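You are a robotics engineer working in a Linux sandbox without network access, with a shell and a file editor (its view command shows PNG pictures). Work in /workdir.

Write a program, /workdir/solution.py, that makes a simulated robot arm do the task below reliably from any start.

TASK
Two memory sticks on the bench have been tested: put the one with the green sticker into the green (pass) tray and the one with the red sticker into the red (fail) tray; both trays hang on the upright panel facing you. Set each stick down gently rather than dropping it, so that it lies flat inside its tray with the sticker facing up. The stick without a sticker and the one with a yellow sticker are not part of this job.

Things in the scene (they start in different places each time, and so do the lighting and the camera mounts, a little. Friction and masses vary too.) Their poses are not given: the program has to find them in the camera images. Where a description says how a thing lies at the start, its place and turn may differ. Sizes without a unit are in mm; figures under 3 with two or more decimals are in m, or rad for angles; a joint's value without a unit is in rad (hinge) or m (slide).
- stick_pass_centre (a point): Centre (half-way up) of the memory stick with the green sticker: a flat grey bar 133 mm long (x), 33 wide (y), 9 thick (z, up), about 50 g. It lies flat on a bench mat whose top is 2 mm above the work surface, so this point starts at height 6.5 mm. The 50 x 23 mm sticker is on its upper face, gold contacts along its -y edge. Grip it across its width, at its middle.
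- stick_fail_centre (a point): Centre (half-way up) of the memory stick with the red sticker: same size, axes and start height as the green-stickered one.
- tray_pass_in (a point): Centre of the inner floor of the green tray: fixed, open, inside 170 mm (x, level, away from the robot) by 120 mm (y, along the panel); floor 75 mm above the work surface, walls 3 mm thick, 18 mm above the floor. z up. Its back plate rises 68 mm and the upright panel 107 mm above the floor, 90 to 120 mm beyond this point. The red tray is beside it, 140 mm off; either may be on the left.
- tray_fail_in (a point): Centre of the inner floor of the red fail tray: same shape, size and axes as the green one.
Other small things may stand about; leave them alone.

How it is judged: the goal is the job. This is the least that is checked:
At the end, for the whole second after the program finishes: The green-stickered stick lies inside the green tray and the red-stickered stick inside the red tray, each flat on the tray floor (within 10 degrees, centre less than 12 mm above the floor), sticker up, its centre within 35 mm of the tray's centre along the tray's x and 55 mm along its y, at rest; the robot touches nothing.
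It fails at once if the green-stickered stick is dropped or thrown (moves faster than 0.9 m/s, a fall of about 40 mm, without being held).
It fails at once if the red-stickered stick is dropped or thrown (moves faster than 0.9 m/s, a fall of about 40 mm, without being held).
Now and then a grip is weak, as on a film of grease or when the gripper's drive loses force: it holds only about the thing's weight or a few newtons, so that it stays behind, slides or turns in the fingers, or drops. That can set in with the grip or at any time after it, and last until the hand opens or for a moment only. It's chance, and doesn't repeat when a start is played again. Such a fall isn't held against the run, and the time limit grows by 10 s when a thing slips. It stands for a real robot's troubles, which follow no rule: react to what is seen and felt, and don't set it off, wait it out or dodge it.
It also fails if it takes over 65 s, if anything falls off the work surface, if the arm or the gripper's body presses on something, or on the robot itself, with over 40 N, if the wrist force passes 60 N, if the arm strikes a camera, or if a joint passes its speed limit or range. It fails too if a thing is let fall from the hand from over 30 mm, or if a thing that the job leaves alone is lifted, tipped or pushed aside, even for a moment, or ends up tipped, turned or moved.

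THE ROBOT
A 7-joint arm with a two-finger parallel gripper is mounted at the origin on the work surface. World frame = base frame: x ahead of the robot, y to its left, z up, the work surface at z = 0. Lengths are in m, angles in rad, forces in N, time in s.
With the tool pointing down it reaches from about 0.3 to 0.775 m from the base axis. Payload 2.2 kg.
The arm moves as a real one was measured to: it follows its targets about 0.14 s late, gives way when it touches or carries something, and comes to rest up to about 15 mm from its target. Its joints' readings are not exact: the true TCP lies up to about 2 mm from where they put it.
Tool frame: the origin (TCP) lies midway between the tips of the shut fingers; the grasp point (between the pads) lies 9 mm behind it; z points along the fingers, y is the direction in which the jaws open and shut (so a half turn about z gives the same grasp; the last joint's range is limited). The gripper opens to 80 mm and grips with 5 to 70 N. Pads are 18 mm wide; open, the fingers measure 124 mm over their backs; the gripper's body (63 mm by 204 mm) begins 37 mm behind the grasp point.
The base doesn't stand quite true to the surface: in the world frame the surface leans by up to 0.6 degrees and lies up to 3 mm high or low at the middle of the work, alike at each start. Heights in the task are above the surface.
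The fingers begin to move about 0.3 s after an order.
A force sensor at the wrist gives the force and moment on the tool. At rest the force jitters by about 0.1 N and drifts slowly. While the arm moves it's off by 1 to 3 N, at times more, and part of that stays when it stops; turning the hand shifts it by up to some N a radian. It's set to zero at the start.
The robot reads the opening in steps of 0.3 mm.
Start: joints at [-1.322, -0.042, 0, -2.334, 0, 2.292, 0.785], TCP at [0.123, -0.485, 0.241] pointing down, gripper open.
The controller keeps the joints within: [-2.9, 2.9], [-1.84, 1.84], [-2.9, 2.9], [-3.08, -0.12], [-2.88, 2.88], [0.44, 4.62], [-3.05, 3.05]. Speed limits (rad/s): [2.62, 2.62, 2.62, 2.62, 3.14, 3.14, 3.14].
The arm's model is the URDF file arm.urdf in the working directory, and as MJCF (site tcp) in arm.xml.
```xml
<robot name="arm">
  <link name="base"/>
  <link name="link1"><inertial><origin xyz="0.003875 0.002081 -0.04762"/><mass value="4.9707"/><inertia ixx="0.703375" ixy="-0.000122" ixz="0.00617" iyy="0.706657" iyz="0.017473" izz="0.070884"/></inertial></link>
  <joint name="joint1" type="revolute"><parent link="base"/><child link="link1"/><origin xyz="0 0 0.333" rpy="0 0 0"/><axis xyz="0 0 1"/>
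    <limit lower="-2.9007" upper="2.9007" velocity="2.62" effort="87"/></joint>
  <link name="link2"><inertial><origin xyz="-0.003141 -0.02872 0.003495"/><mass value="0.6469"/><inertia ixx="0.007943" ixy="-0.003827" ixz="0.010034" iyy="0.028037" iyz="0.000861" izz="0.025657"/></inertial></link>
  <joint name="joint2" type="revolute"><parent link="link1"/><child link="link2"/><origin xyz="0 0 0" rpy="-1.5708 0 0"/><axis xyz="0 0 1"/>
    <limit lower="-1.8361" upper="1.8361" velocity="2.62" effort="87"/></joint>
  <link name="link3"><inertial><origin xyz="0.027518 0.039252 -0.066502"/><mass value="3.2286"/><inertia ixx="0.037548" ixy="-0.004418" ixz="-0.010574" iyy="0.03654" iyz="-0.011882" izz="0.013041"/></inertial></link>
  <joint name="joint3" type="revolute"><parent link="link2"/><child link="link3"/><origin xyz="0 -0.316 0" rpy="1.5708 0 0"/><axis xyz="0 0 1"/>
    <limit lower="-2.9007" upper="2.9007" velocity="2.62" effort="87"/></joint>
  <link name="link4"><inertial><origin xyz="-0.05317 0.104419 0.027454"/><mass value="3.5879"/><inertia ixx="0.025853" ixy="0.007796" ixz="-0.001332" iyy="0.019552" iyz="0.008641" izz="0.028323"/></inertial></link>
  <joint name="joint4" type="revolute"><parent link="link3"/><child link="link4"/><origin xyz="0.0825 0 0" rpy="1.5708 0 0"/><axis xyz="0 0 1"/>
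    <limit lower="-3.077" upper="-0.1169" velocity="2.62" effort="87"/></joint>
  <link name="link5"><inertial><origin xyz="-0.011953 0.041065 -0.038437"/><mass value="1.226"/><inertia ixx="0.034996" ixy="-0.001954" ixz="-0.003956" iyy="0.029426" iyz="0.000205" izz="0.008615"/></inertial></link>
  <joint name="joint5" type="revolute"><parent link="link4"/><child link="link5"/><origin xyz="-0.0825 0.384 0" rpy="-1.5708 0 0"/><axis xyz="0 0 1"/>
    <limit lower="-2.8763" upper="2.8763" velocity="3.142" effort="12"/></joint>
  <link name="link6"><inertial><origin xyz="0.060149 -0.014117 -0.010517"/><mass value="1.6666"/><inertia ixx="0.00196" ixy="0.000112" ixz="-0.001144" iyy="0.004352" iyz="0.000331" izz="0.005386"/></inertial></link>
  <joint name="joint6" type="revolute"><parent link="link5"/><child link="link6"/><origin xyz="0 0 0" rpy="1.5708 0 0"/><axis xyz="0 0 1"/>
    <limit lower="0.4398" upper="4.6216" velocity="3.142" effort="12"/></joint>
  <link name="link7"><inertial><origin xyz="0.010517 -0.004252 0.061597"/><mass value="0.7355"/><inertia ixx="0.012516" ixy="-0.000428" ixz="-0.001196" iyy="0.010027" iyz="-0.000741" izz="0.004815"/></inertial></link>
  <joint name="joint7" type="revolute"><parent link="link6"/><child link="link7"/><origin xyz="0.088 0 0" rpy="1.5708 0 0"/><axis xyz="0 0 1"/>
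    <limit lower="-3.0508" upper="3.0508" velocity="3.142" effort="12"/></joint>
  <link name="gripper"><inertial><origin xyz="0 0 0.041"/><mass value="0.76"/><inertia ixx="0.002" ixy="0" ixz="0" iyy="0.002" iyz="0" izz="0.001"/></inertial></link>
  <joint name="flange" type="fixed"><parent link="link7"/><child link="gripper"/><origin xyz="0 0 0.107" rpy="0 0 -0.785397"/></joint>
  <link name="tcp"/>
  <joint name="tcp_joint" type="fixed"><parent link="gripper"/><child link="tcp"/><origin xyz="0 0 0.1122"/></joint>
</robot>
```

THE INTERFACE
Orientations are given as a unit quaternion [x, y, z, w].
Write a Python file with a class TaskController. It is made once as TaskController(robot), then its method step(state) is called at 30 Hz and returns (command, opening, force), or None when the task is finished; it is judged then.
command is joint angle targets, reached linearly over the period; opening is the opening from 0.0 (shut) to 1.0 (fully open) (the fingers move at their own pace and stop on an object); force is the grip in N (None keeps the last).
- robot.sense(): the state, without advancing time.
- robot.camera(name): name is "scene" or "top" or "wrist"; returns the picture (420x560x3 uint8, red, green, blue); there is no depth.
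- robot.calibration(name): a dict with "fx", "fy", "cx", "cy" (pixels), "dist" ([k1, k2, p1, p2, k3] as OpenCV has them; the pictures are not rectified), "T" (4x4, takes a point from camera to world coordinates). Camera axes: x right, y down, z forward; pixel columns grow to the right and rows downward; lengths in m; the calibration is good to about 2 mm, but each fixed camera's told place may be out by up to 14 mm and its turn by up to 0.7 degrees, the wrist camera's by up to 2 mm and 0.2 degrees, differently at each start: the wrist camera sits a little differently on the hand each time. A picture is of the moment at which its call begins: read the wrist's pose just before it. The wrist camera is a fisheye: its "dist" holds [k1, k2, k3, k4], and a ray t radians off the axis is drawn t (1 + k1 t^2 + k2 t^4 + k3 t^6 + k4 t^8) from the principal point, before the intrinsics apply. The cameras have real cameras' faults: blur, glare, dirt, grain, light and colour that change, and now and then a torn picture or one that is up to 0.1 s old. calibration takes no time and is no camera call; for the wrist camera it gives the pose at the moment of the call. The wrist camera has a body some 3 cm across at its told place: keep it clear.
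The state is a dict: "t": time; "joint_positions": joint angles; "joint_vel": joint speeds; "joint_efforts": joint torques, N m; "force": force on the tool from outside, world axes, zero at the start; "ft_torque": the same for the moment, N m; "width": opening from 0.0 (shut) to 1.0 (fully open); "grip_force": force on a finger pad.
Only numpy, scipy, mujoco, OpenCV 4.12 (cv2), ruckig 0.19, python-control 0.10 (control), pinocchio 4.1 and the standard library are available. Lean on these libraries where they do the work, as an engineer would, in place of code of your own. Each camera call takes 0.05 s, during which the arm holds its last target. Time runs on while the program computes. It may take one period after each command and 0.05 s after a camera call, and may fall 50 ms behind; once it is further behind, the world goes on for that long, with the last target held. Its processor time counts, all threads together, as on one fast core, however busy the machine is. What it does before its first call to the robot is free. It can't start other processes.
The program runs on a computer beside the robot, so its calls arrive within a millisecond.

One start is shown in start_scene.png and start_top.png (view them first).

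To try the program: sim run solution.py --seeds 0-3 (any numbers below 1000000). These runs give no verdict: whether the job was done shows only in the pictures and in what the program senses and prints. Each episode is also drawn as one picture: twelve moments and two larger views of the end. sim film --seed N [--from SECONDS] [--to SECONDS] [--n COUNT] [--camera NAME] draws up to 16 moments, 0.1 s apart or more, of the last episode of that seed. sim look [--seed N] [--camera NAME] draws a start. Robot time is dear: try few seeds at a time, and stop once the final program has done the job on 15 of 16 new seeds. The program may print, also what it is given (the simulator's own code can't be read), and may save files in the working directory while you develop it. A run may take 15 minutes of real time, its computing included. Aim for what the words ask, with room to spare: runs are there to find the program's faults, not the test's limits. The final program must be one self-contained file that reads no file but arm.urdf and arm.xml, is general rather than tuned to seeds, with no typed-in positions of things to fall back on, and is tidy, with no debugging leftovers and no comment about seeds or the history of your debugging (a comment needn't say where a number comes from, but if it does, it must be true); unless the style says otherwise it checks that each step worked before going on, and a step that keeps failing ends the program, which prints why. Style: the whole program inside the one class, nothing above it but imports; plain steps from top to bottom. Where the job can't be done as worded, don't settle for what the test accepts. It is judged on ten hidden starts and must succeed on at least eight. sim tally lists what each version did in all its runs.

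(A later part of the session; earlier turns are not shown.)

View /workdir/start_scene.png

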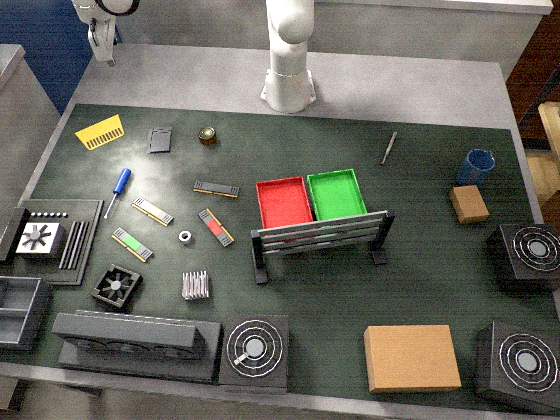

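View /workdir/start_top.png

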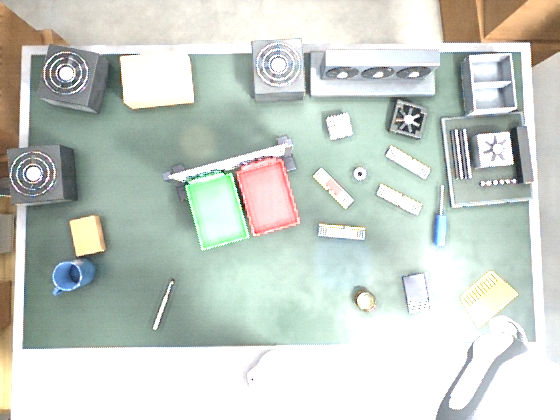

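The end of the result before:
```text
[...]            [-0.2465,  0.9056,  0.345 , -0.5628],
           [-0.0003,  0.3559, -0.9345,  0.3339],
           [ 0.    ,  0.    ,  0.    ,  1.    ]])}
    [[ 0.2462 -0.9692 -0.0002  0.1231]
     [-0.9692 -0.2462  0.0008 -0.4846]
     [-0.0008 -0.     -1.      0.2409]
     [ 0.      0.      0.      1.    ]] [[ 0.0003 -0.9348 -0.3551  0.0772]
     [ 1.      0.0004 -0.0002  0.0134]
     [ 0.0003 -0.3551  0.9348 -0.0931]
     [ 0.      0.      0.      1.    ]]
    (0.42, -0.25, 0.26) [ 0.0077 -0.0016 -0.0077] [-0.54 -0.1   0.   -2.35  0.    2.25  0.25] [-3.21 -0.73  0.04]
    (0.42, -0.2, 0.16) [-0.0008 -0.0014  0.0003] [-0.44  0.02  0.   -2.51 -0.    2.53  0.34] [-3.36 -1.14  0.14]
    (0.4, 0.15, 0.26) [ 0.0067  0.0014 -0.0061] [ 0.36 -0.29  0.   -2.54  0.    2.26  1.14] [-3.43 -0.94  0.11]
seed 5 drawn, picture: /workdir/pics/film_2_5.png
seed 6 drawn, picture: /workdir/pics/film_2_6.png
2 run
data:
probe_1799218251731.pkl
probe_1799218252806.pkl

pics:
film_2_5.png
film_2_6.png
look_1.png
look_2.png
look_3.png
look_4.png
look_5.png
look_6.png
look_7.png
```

```bash
cd /workdir; python3 -c "
import cv2,numpy as np,pickle,glob
rows=[]
for f in sorted(glob.glob('data/probe*')):
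    sh,log=pickle.load(open(f,'rb'))
    w=[s['im'] for s in sh if s['name']=='wrist'][2::2]
    t=[s['im'] for s in sh if s['name']=='top']
    rows.append(np.hstack(w)); rows.append(np.hstack([t[0],t[2],t[4]]))
cv2.imwrite('m.png',np.vstack(rows)[...,::-1])
"
```

View /workdir/m.png

View /workdir/pics/film_2_6.png

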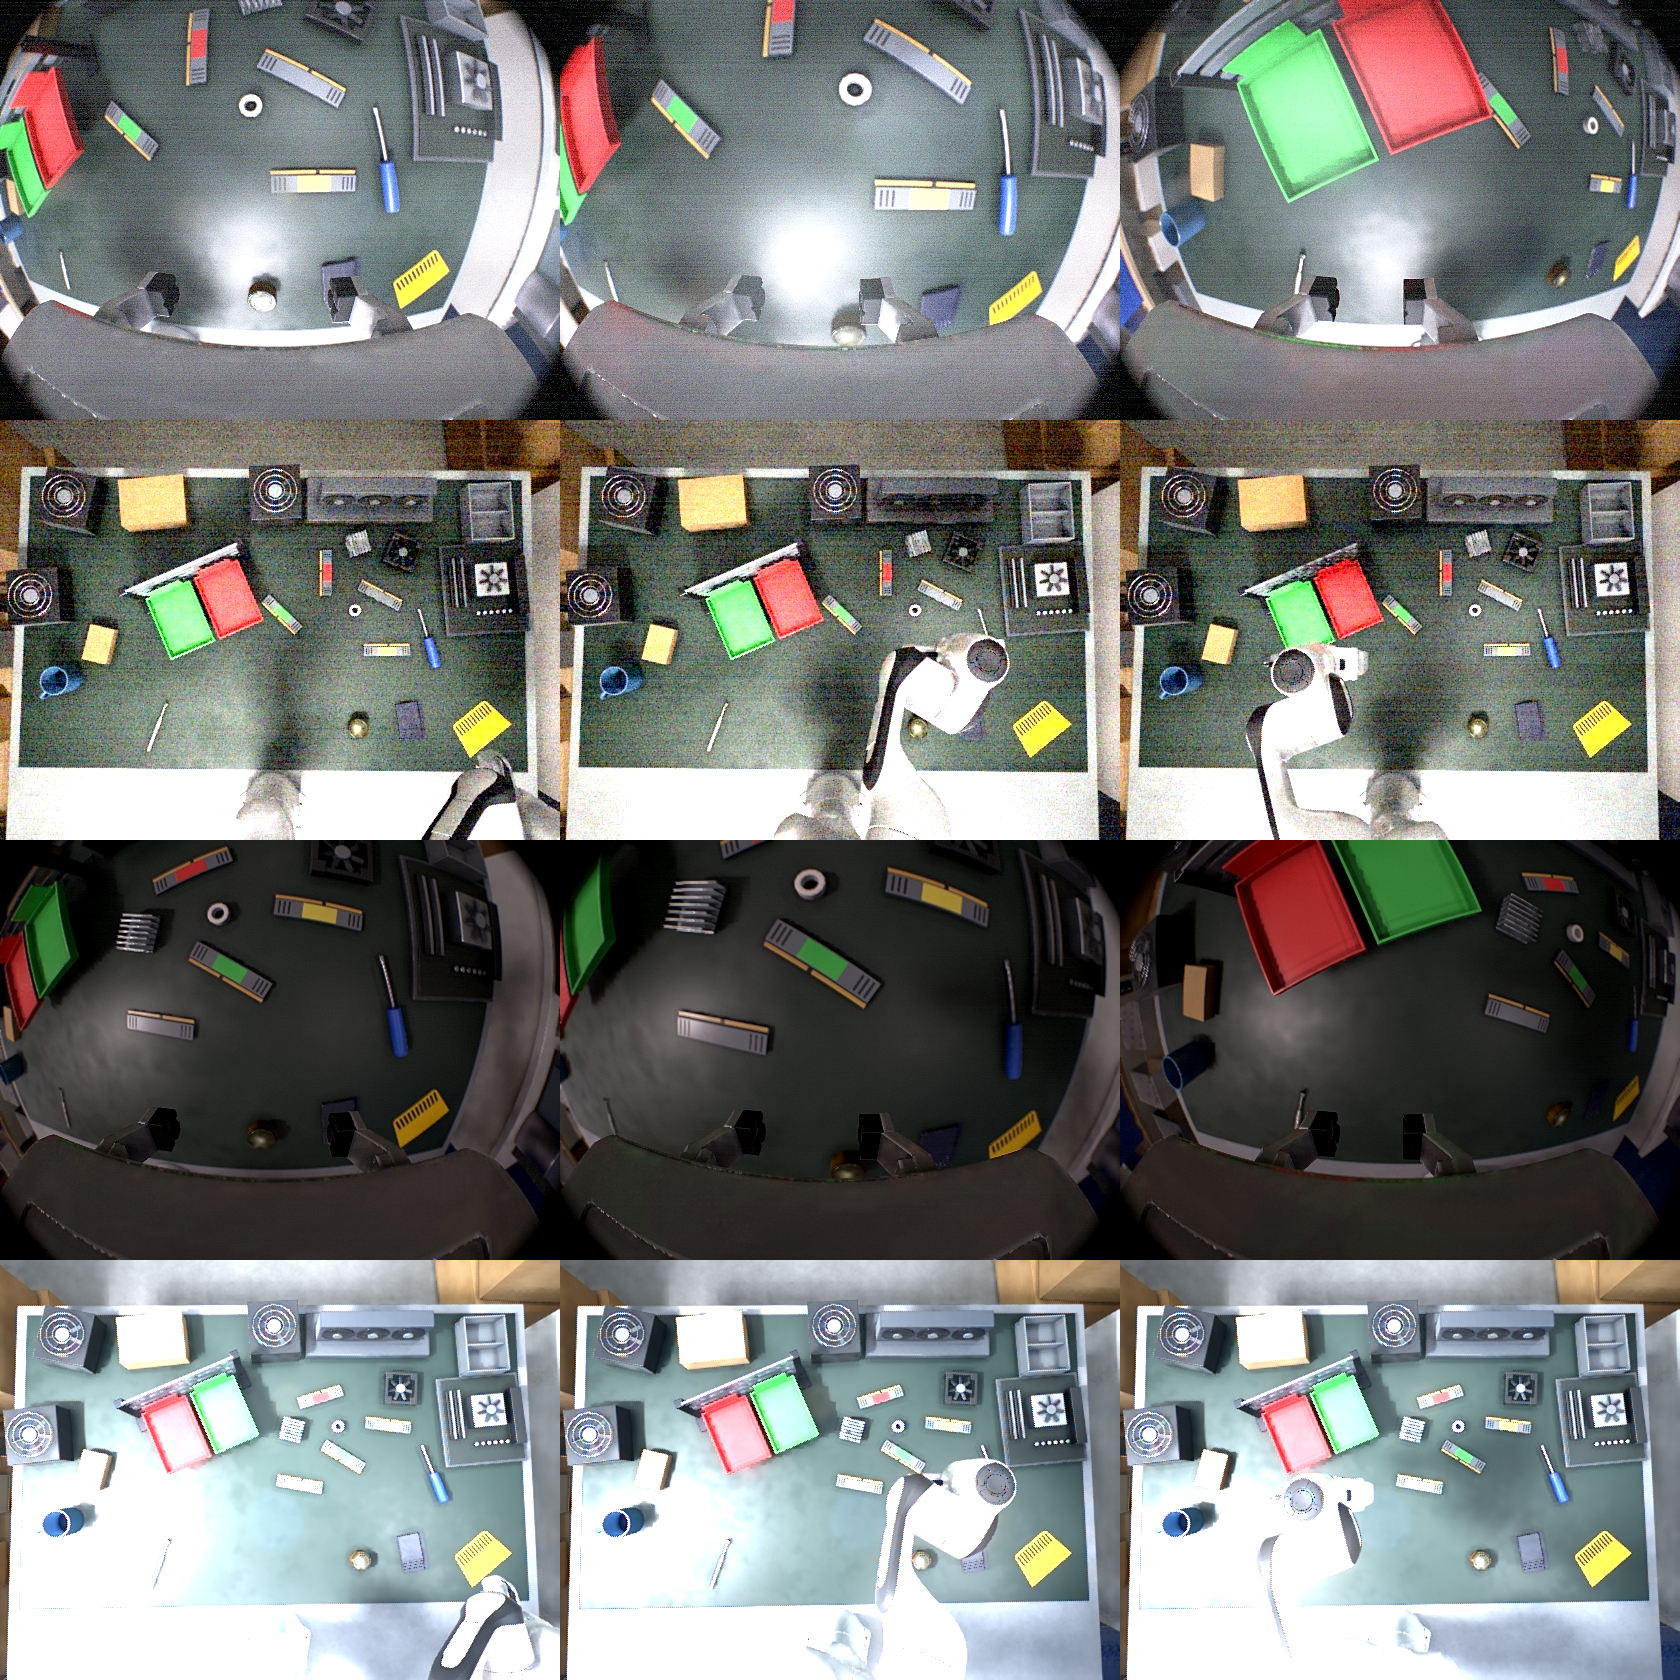

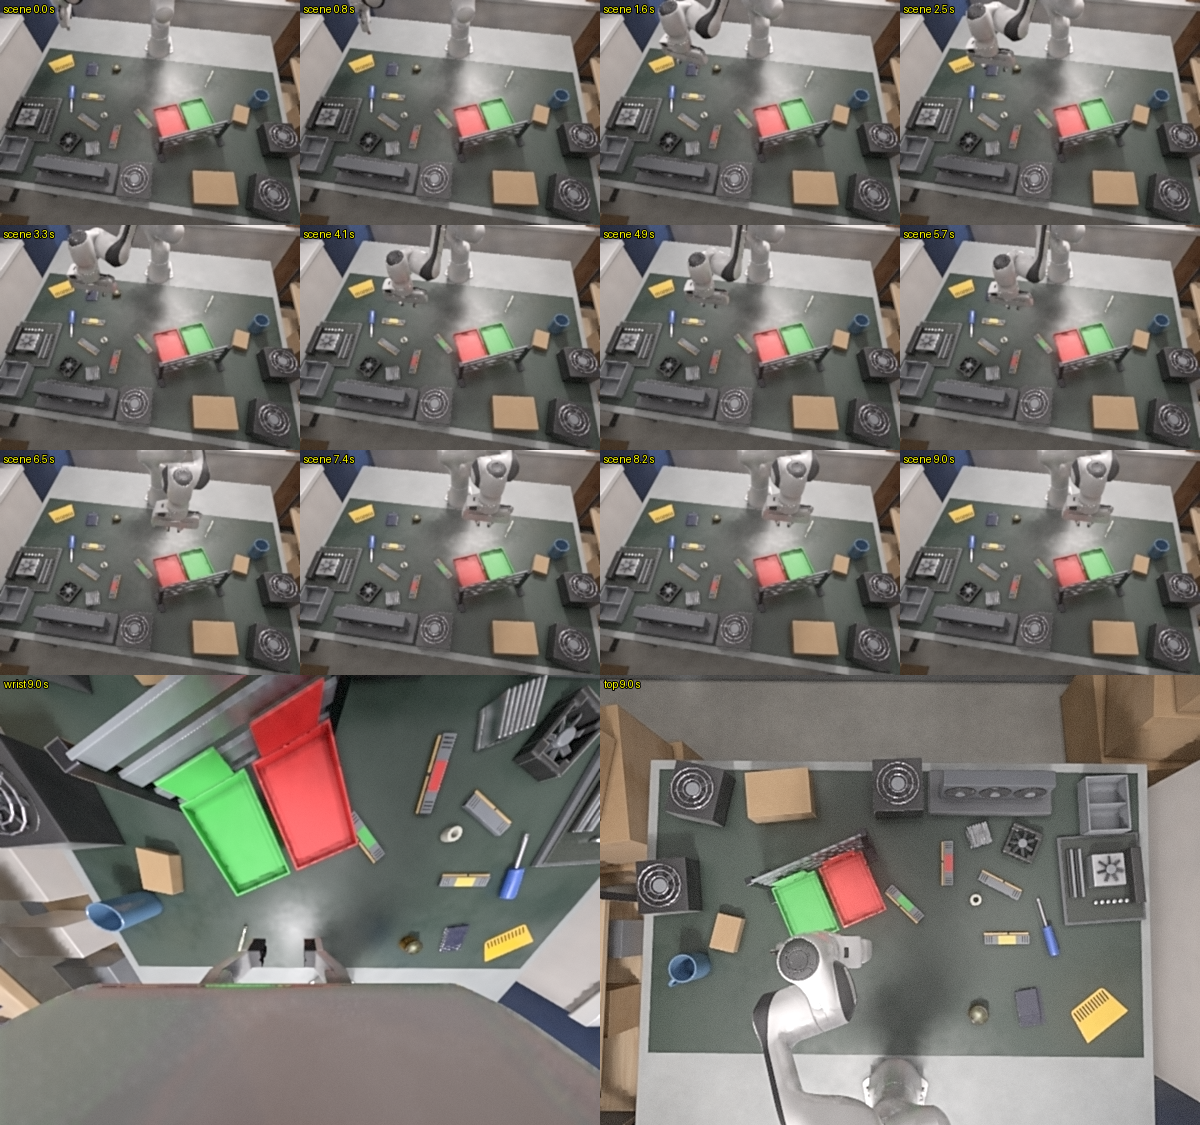

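```bash
cd /workdir; cat > vis.py <<'E'
import cv2,numpy as np,pickle,glob
def project(P,cal):
    T=cal['T']; c=(P-T[:3,3])@T[:3,:3]; d=cal['dist']
    x,y,z=c[...,0],c[...,1],c[...,2]
    if len(d)==4:
        r=np.hypot(x,y)+1e-9; t=np.arctan2(r,z); s=t*(1+d[0]*t**2+d[1]*t**4+d[2]*t**6+d[3]*t**8)/r; u,v=x*s,y*s
    else:
        x=x/z;y=y/z;r2=x*x+y*y;k=1+d[0]*r2+d[1]*r2**2+d[4]*r2**3
        u=x*k+2*d[2]*x*y+d[3]*(r2+2*x*x); v=y*k+d[2]*(r2+2*y*y)+2*d[3]*x*y
    return (u*cal['fx']+cal['cx']).astype('f4'),(v*cal['fy']+cal['cy']).astype('f4')
def ortho(s,c,half,res,z):
    g=np.arange(-half,half,res); X,Y=np.meshgrid(c[0]-g,c[1]-g,indexing='ij')
    return cv2.remap(s['im'],*project(np.dstack([X,Y,0*X+z]),s['cal']),cv2.INTER_CUBIC)
E
python3 -c "
from vis import *
import matplotlib; matplotlib.use('Agg'); import matplotlib.pyplot as plt
F=sorted(glob.glob('data/probe*'))
fig,ax=plt.subplots(3,2,figsize=(16,11))
rows=[]
for k,f in enumerate(F):
    sh,log=pickle.load(open(f,'rb'))
    t=np.array([l[0]['t'] for l in log]);q=np.array([l[0]['joint_positions'] for l in log]);c=np.array([l[1] for l in log])
    cd=np.array([np.interp(t-.14-1/30,t,c[:,j]) for j in range(7)]).T
    ax[0,k].plot(t,c);ax[1,k].plot(t,cd-q);ax[1,k].legend(range(1,8));ax[1,k].grid();ax[2,k].plot(t,[l[0]['force'] for l in log])
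    w=[s for s in sh if s['name']=='wrist']
    g=[1,2.5][k]
    rows.append(np.hstack([ortho(w[4],(.52,-.12),.2,.0005,.011),ortho(w[6],(.53,.15),.2,.0005,.093)])*g)
plt.savefig('p.png')
cv2.imwrite('m.png',np.vstack(rows)[...,::-1])
"
```

View /workdir/m.png

View /workdir/p.png

```text
[ WARN:0@2.815] global loadsave.cpp:1063 imwrite_ Unsupported depth image for selected encoder is fallbacked to CV_8U.
```

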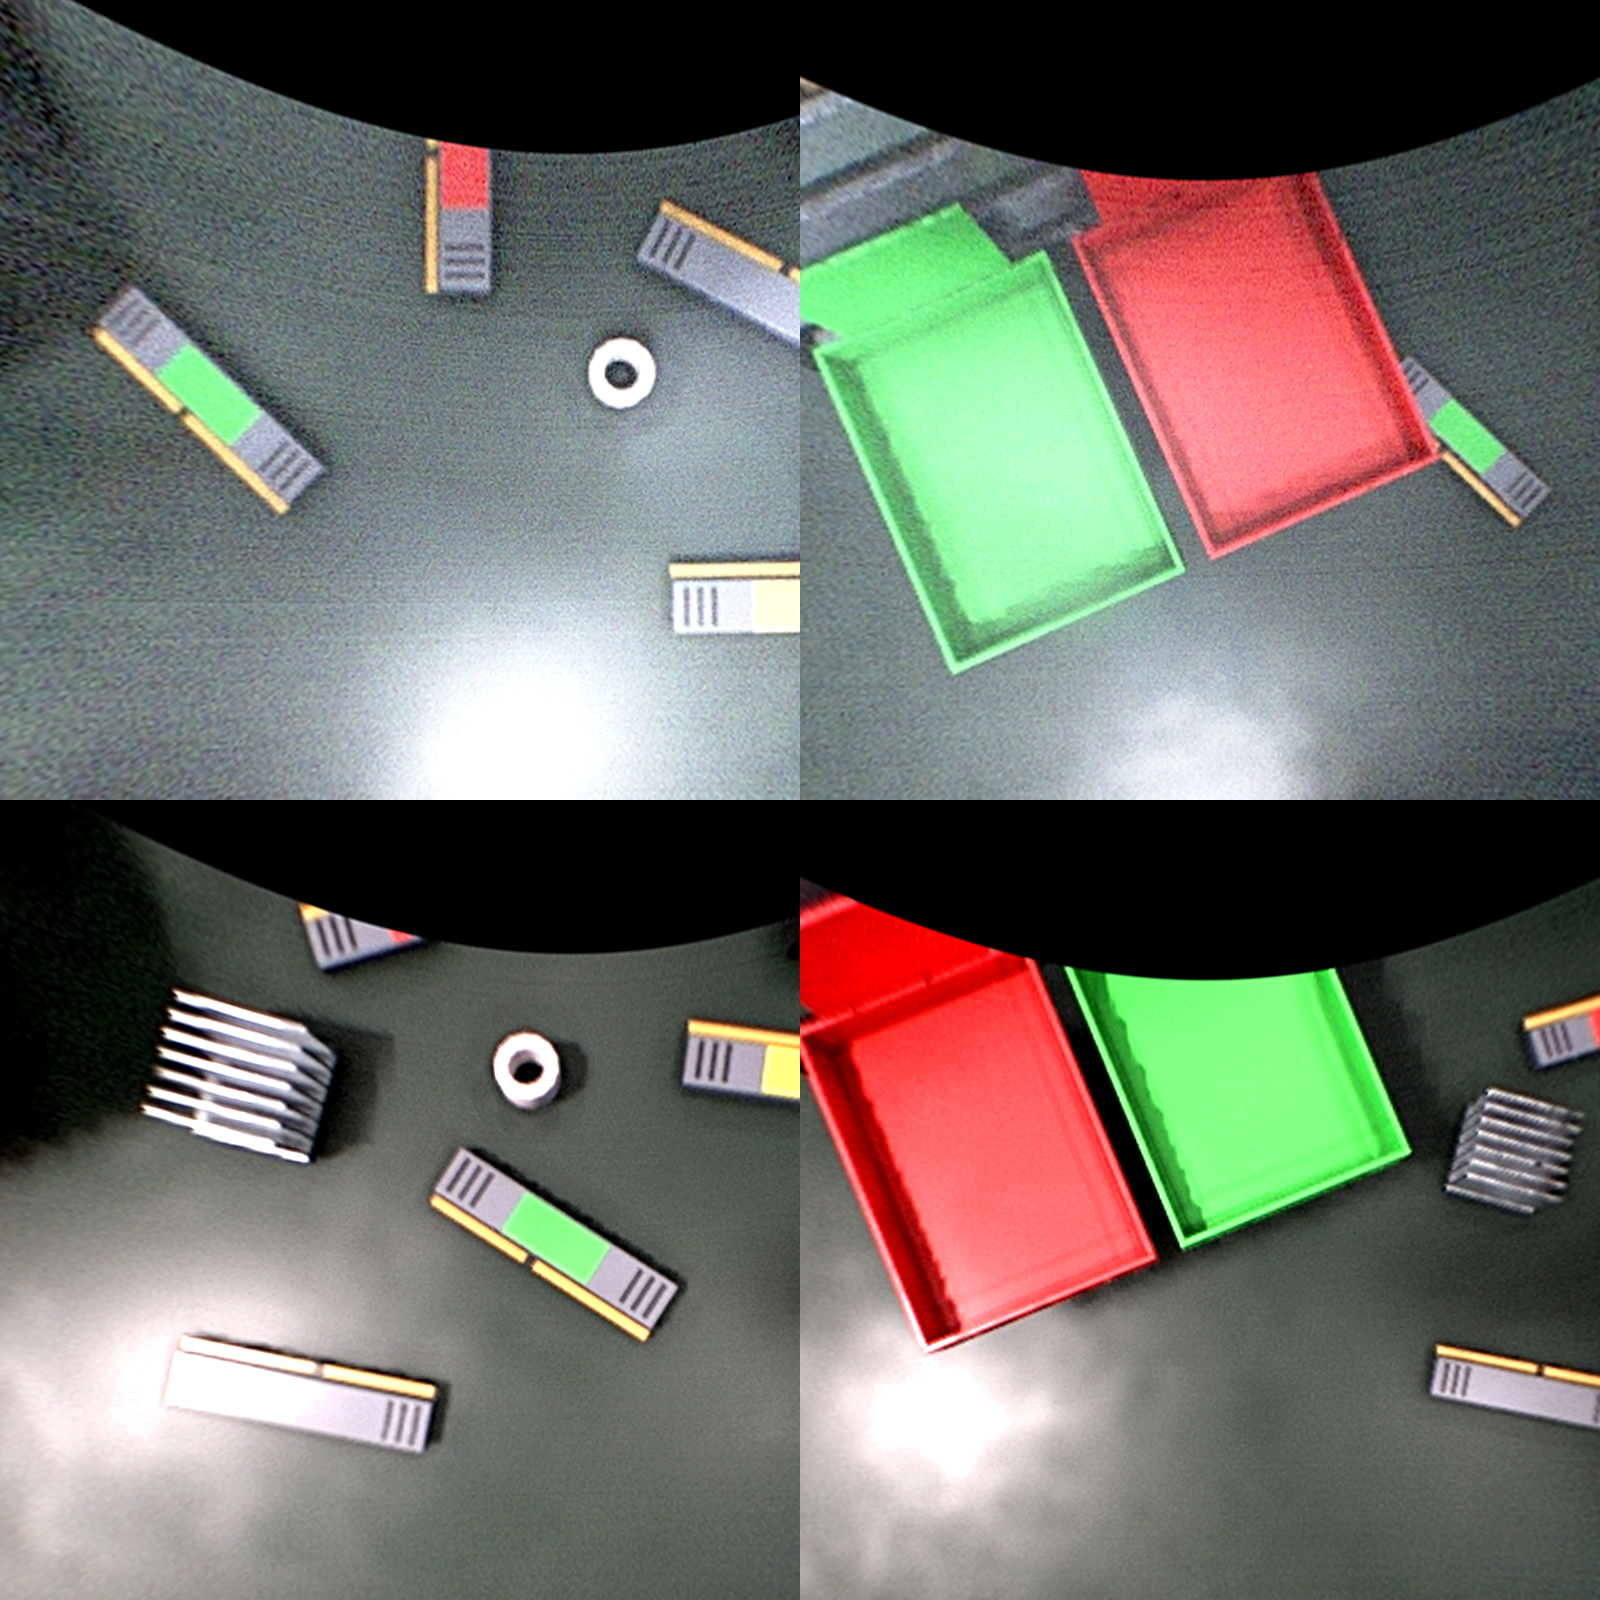

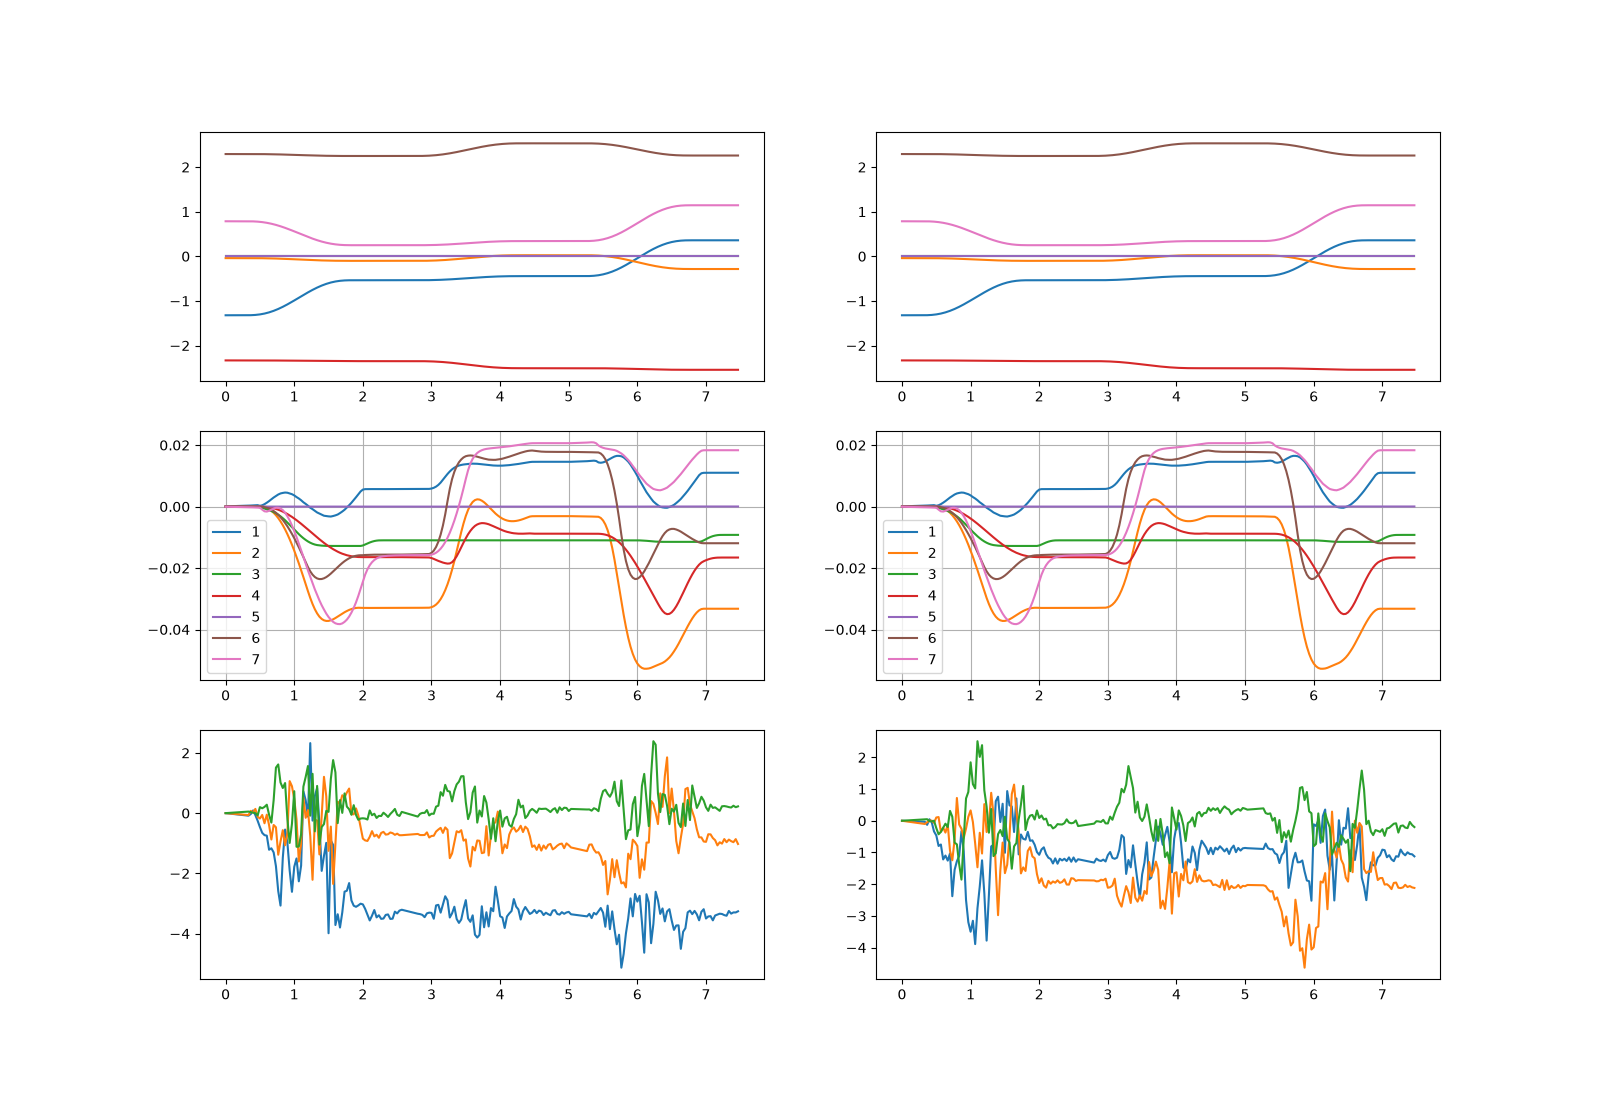

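```bash
cd /workdir; mkdir -p looks; time (for s in $(seq 100 179); do p=$(sim look --seed $s --camera top | awk '{print $2}'); mv $p looks/top_$s.png; done)
python3 -c "
from vis import *
ims=[cv2.imread(f'looks/top_{s}.png')[50:290,120:500] for s in range(100,130)]
for i,m in enumerate(ims): ims[i]=cv2.putText(m.copy(),str(100+i),(5,230),0,.7,(0,0,255),2)
cv2.imwrite('m.png',np.vstack([np.hstack(ims[i:i+5]) for i in range(0,30,5)]))
F=sorted(glob.glob('data/probe*'))
sh,log=pickle.load(open(F[1],'rb')); s=[s for s in sh if s['name']=='wrist'][4]
c=np.array([.72-443*.0005,.08-556*.0005]); a=np.arctan2(217,128)
U,V=np.meshgrid(np.arange(-.08,.08,.0001),np.arange(.03,-.03,-.0001))
P=np.dstack([c[0]+U*np.cos(a)-V*np.sin(a),c[1]+U*np.sin(a)+V*np.cos(a),0*U+.011])
o=np.clip(cv2.remap(s['im'],*project(P,s['cal']),cv2.INTER_CUBIC)*2.5,0,255)
o[::100]=255;o[:,::100]=255
cv2.imwrite('p.png',o[...,::-1].astype('u1'))
"
```

View /workdir/m.png

View /workdir/p.png

```text

real	6m33.755s
user	0m4.185s
sys	0m1.611s
```

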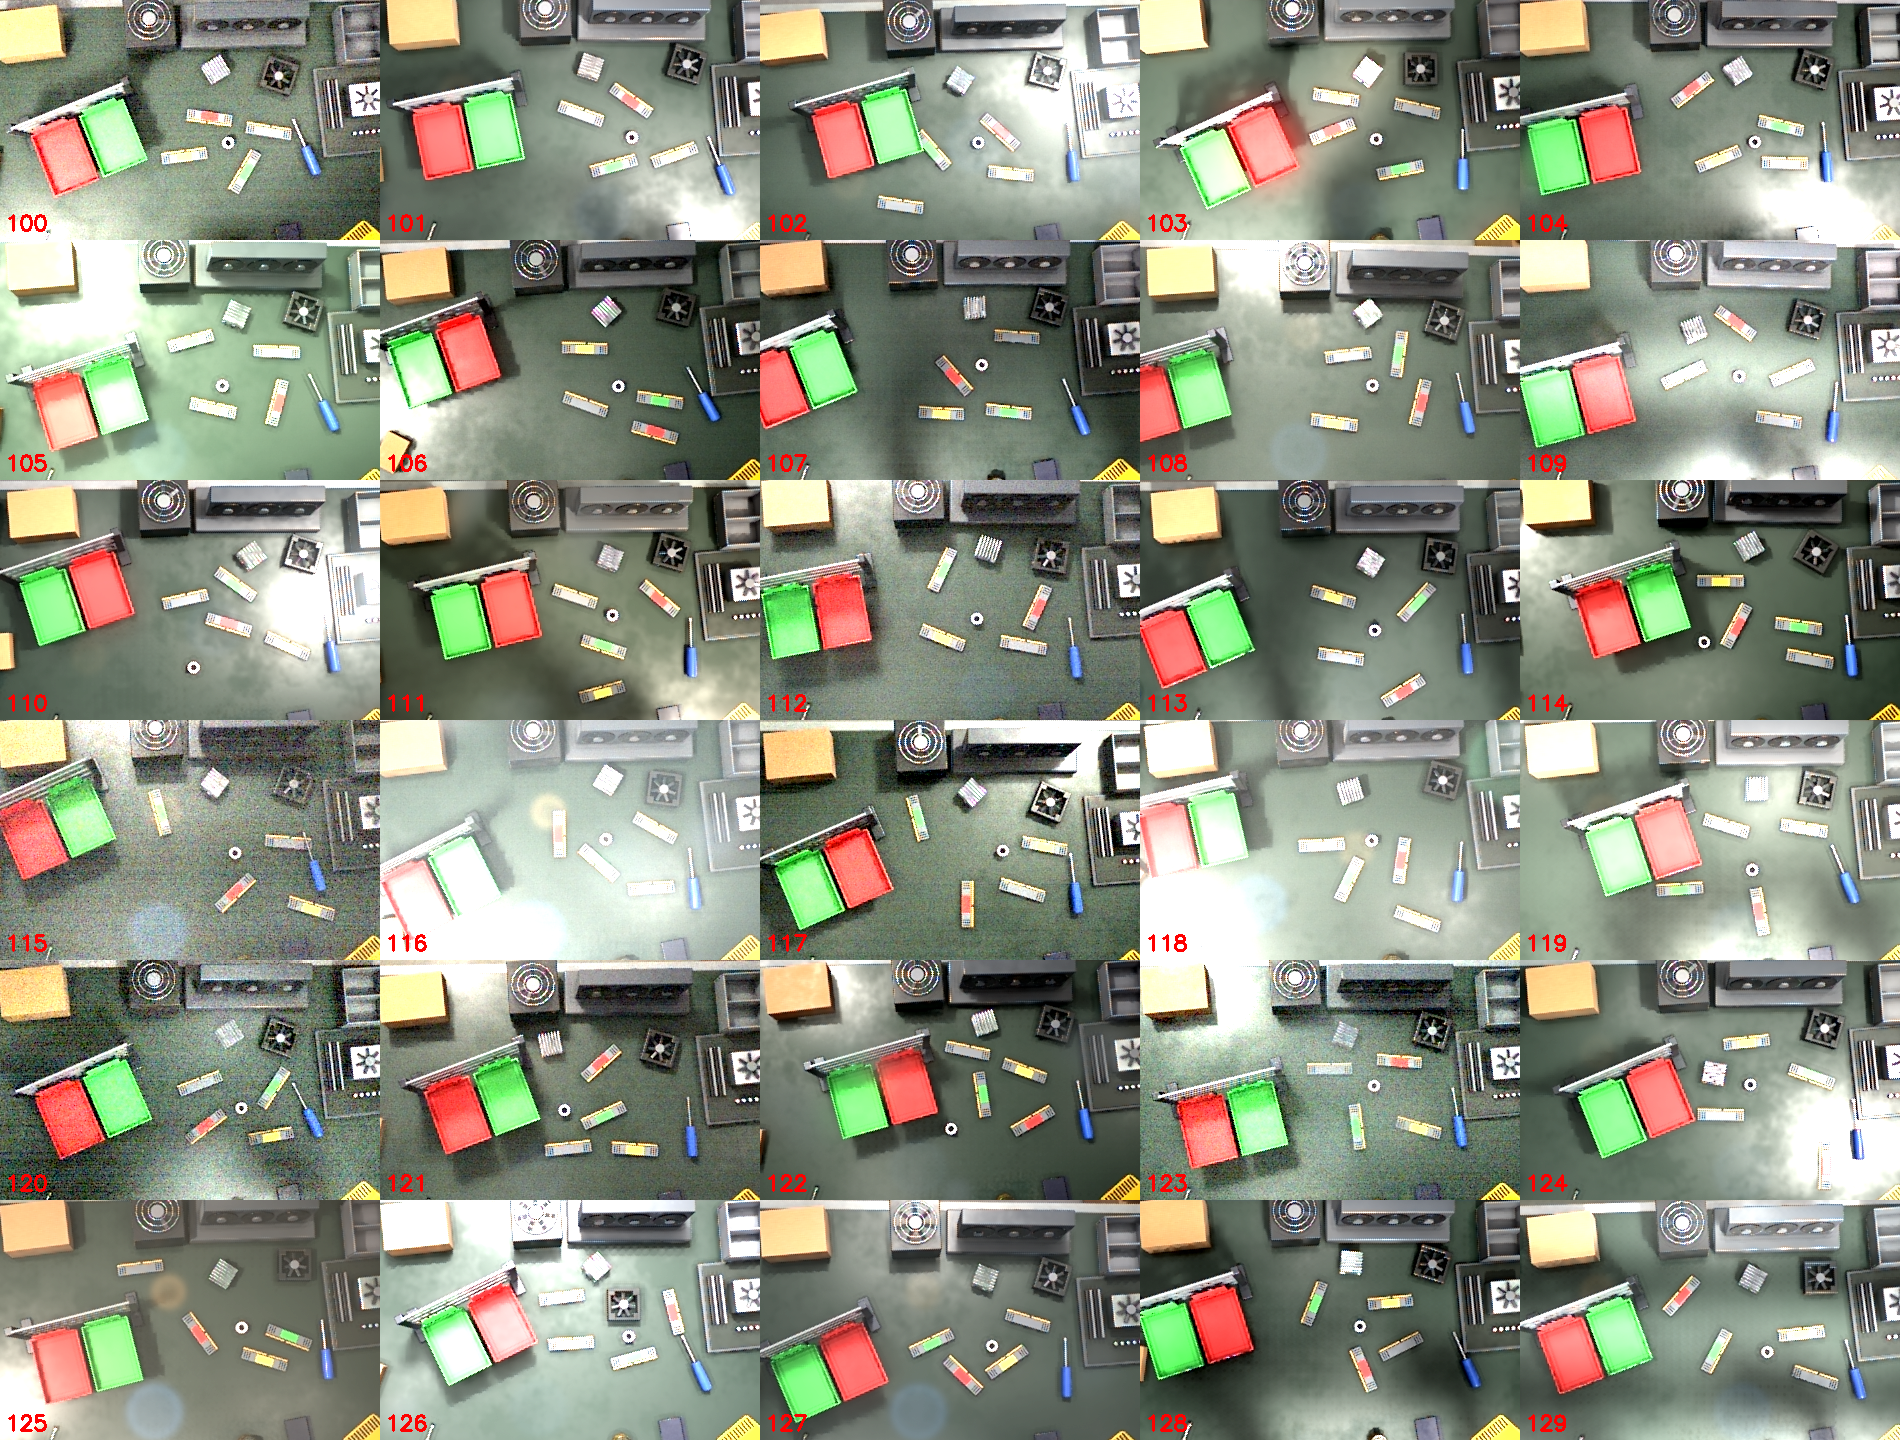

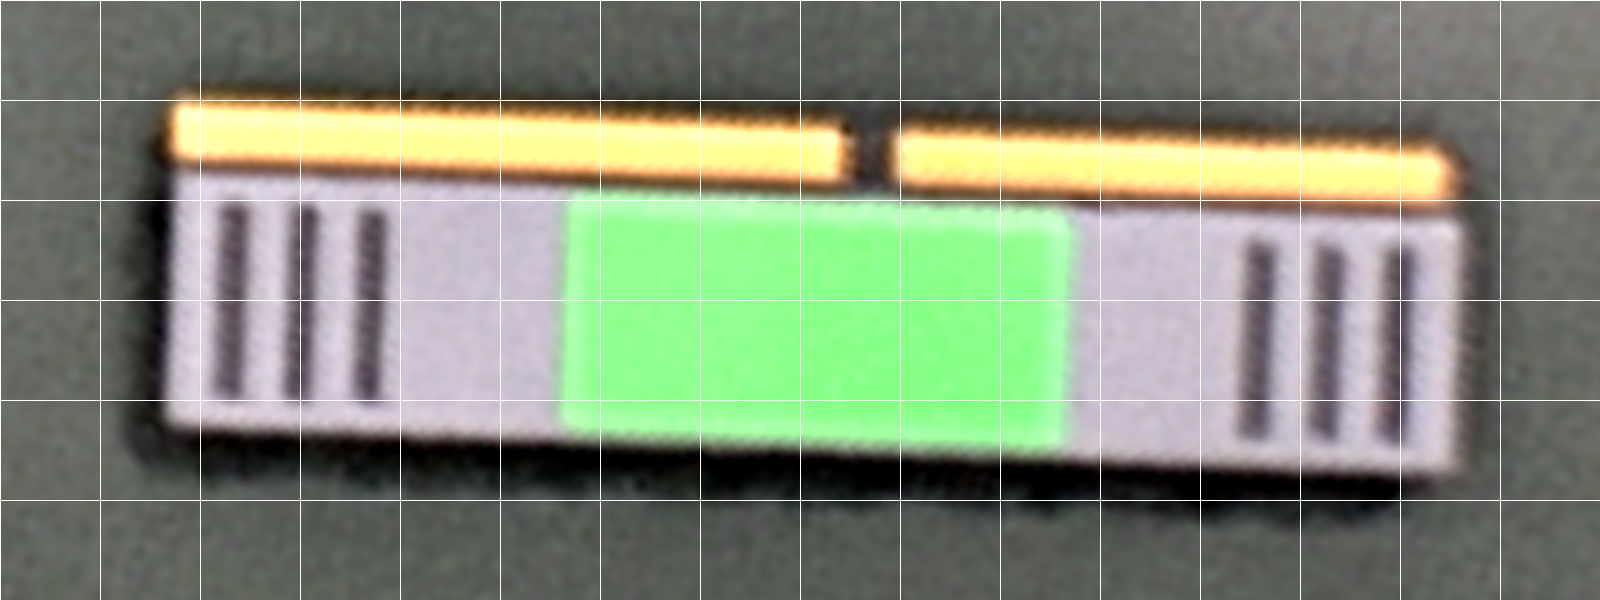

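```bash
cd /workdir; (for s in $(seq 100 139); do for c in scene wrist; do p=$(sim look --seed $s --camera $c | awk '{print $2}'); mv $p looks/${c}_$s.png; done; done) 
python3 -c "
from vis import *
ims=[cv2.resize(cv2.imread(f'looks/wrist_{s}.png'),None,fx=.42,fy=.42,interpolation=cv2.INTER_AREA) for s in range(100,140)]
cv2.imwrite('m.png',np.vstack([np.hstack(ims[i:i+8]) for i in range(0,40,8)]))
F=sorted(glob.glob('data/probe*'))
sh,log=pickle.load(open(F[1],'rb')); out=[]
for n,z in [('top',.093),('top',.182),('scene',.093),('scene',.182),('scene',.01),('top',.01)]:
  s=[s for s in sh if s['name']==n][0]
  c=np.array([.562,.185]); a=np.radians(21)
  U,V=np.meshgrid(np.arange(.25,-.15,-.001),np.arange(.25,-.25,-.001),indexing='ij')
  P=np.dstack([c[0]+U*np.cos(a)-V*np.sin(a),c[1]+U*np.sin(a)+V*np.cos(a),0*U+z])
  o=cv2.remap(s['im'],*project(P,s['cal']),cv2.INTER_CUBIC)
  o[::50]=(0,0,255);o[:,::50]=(0,0,255); out.append(o)
cv2.imwrite('p.png',np.vstack([np.hstack(out[:3]),np.hstack(out[3:])])[...,::-1])
"
```

View /workdir/m.png

View /workdir/p.png

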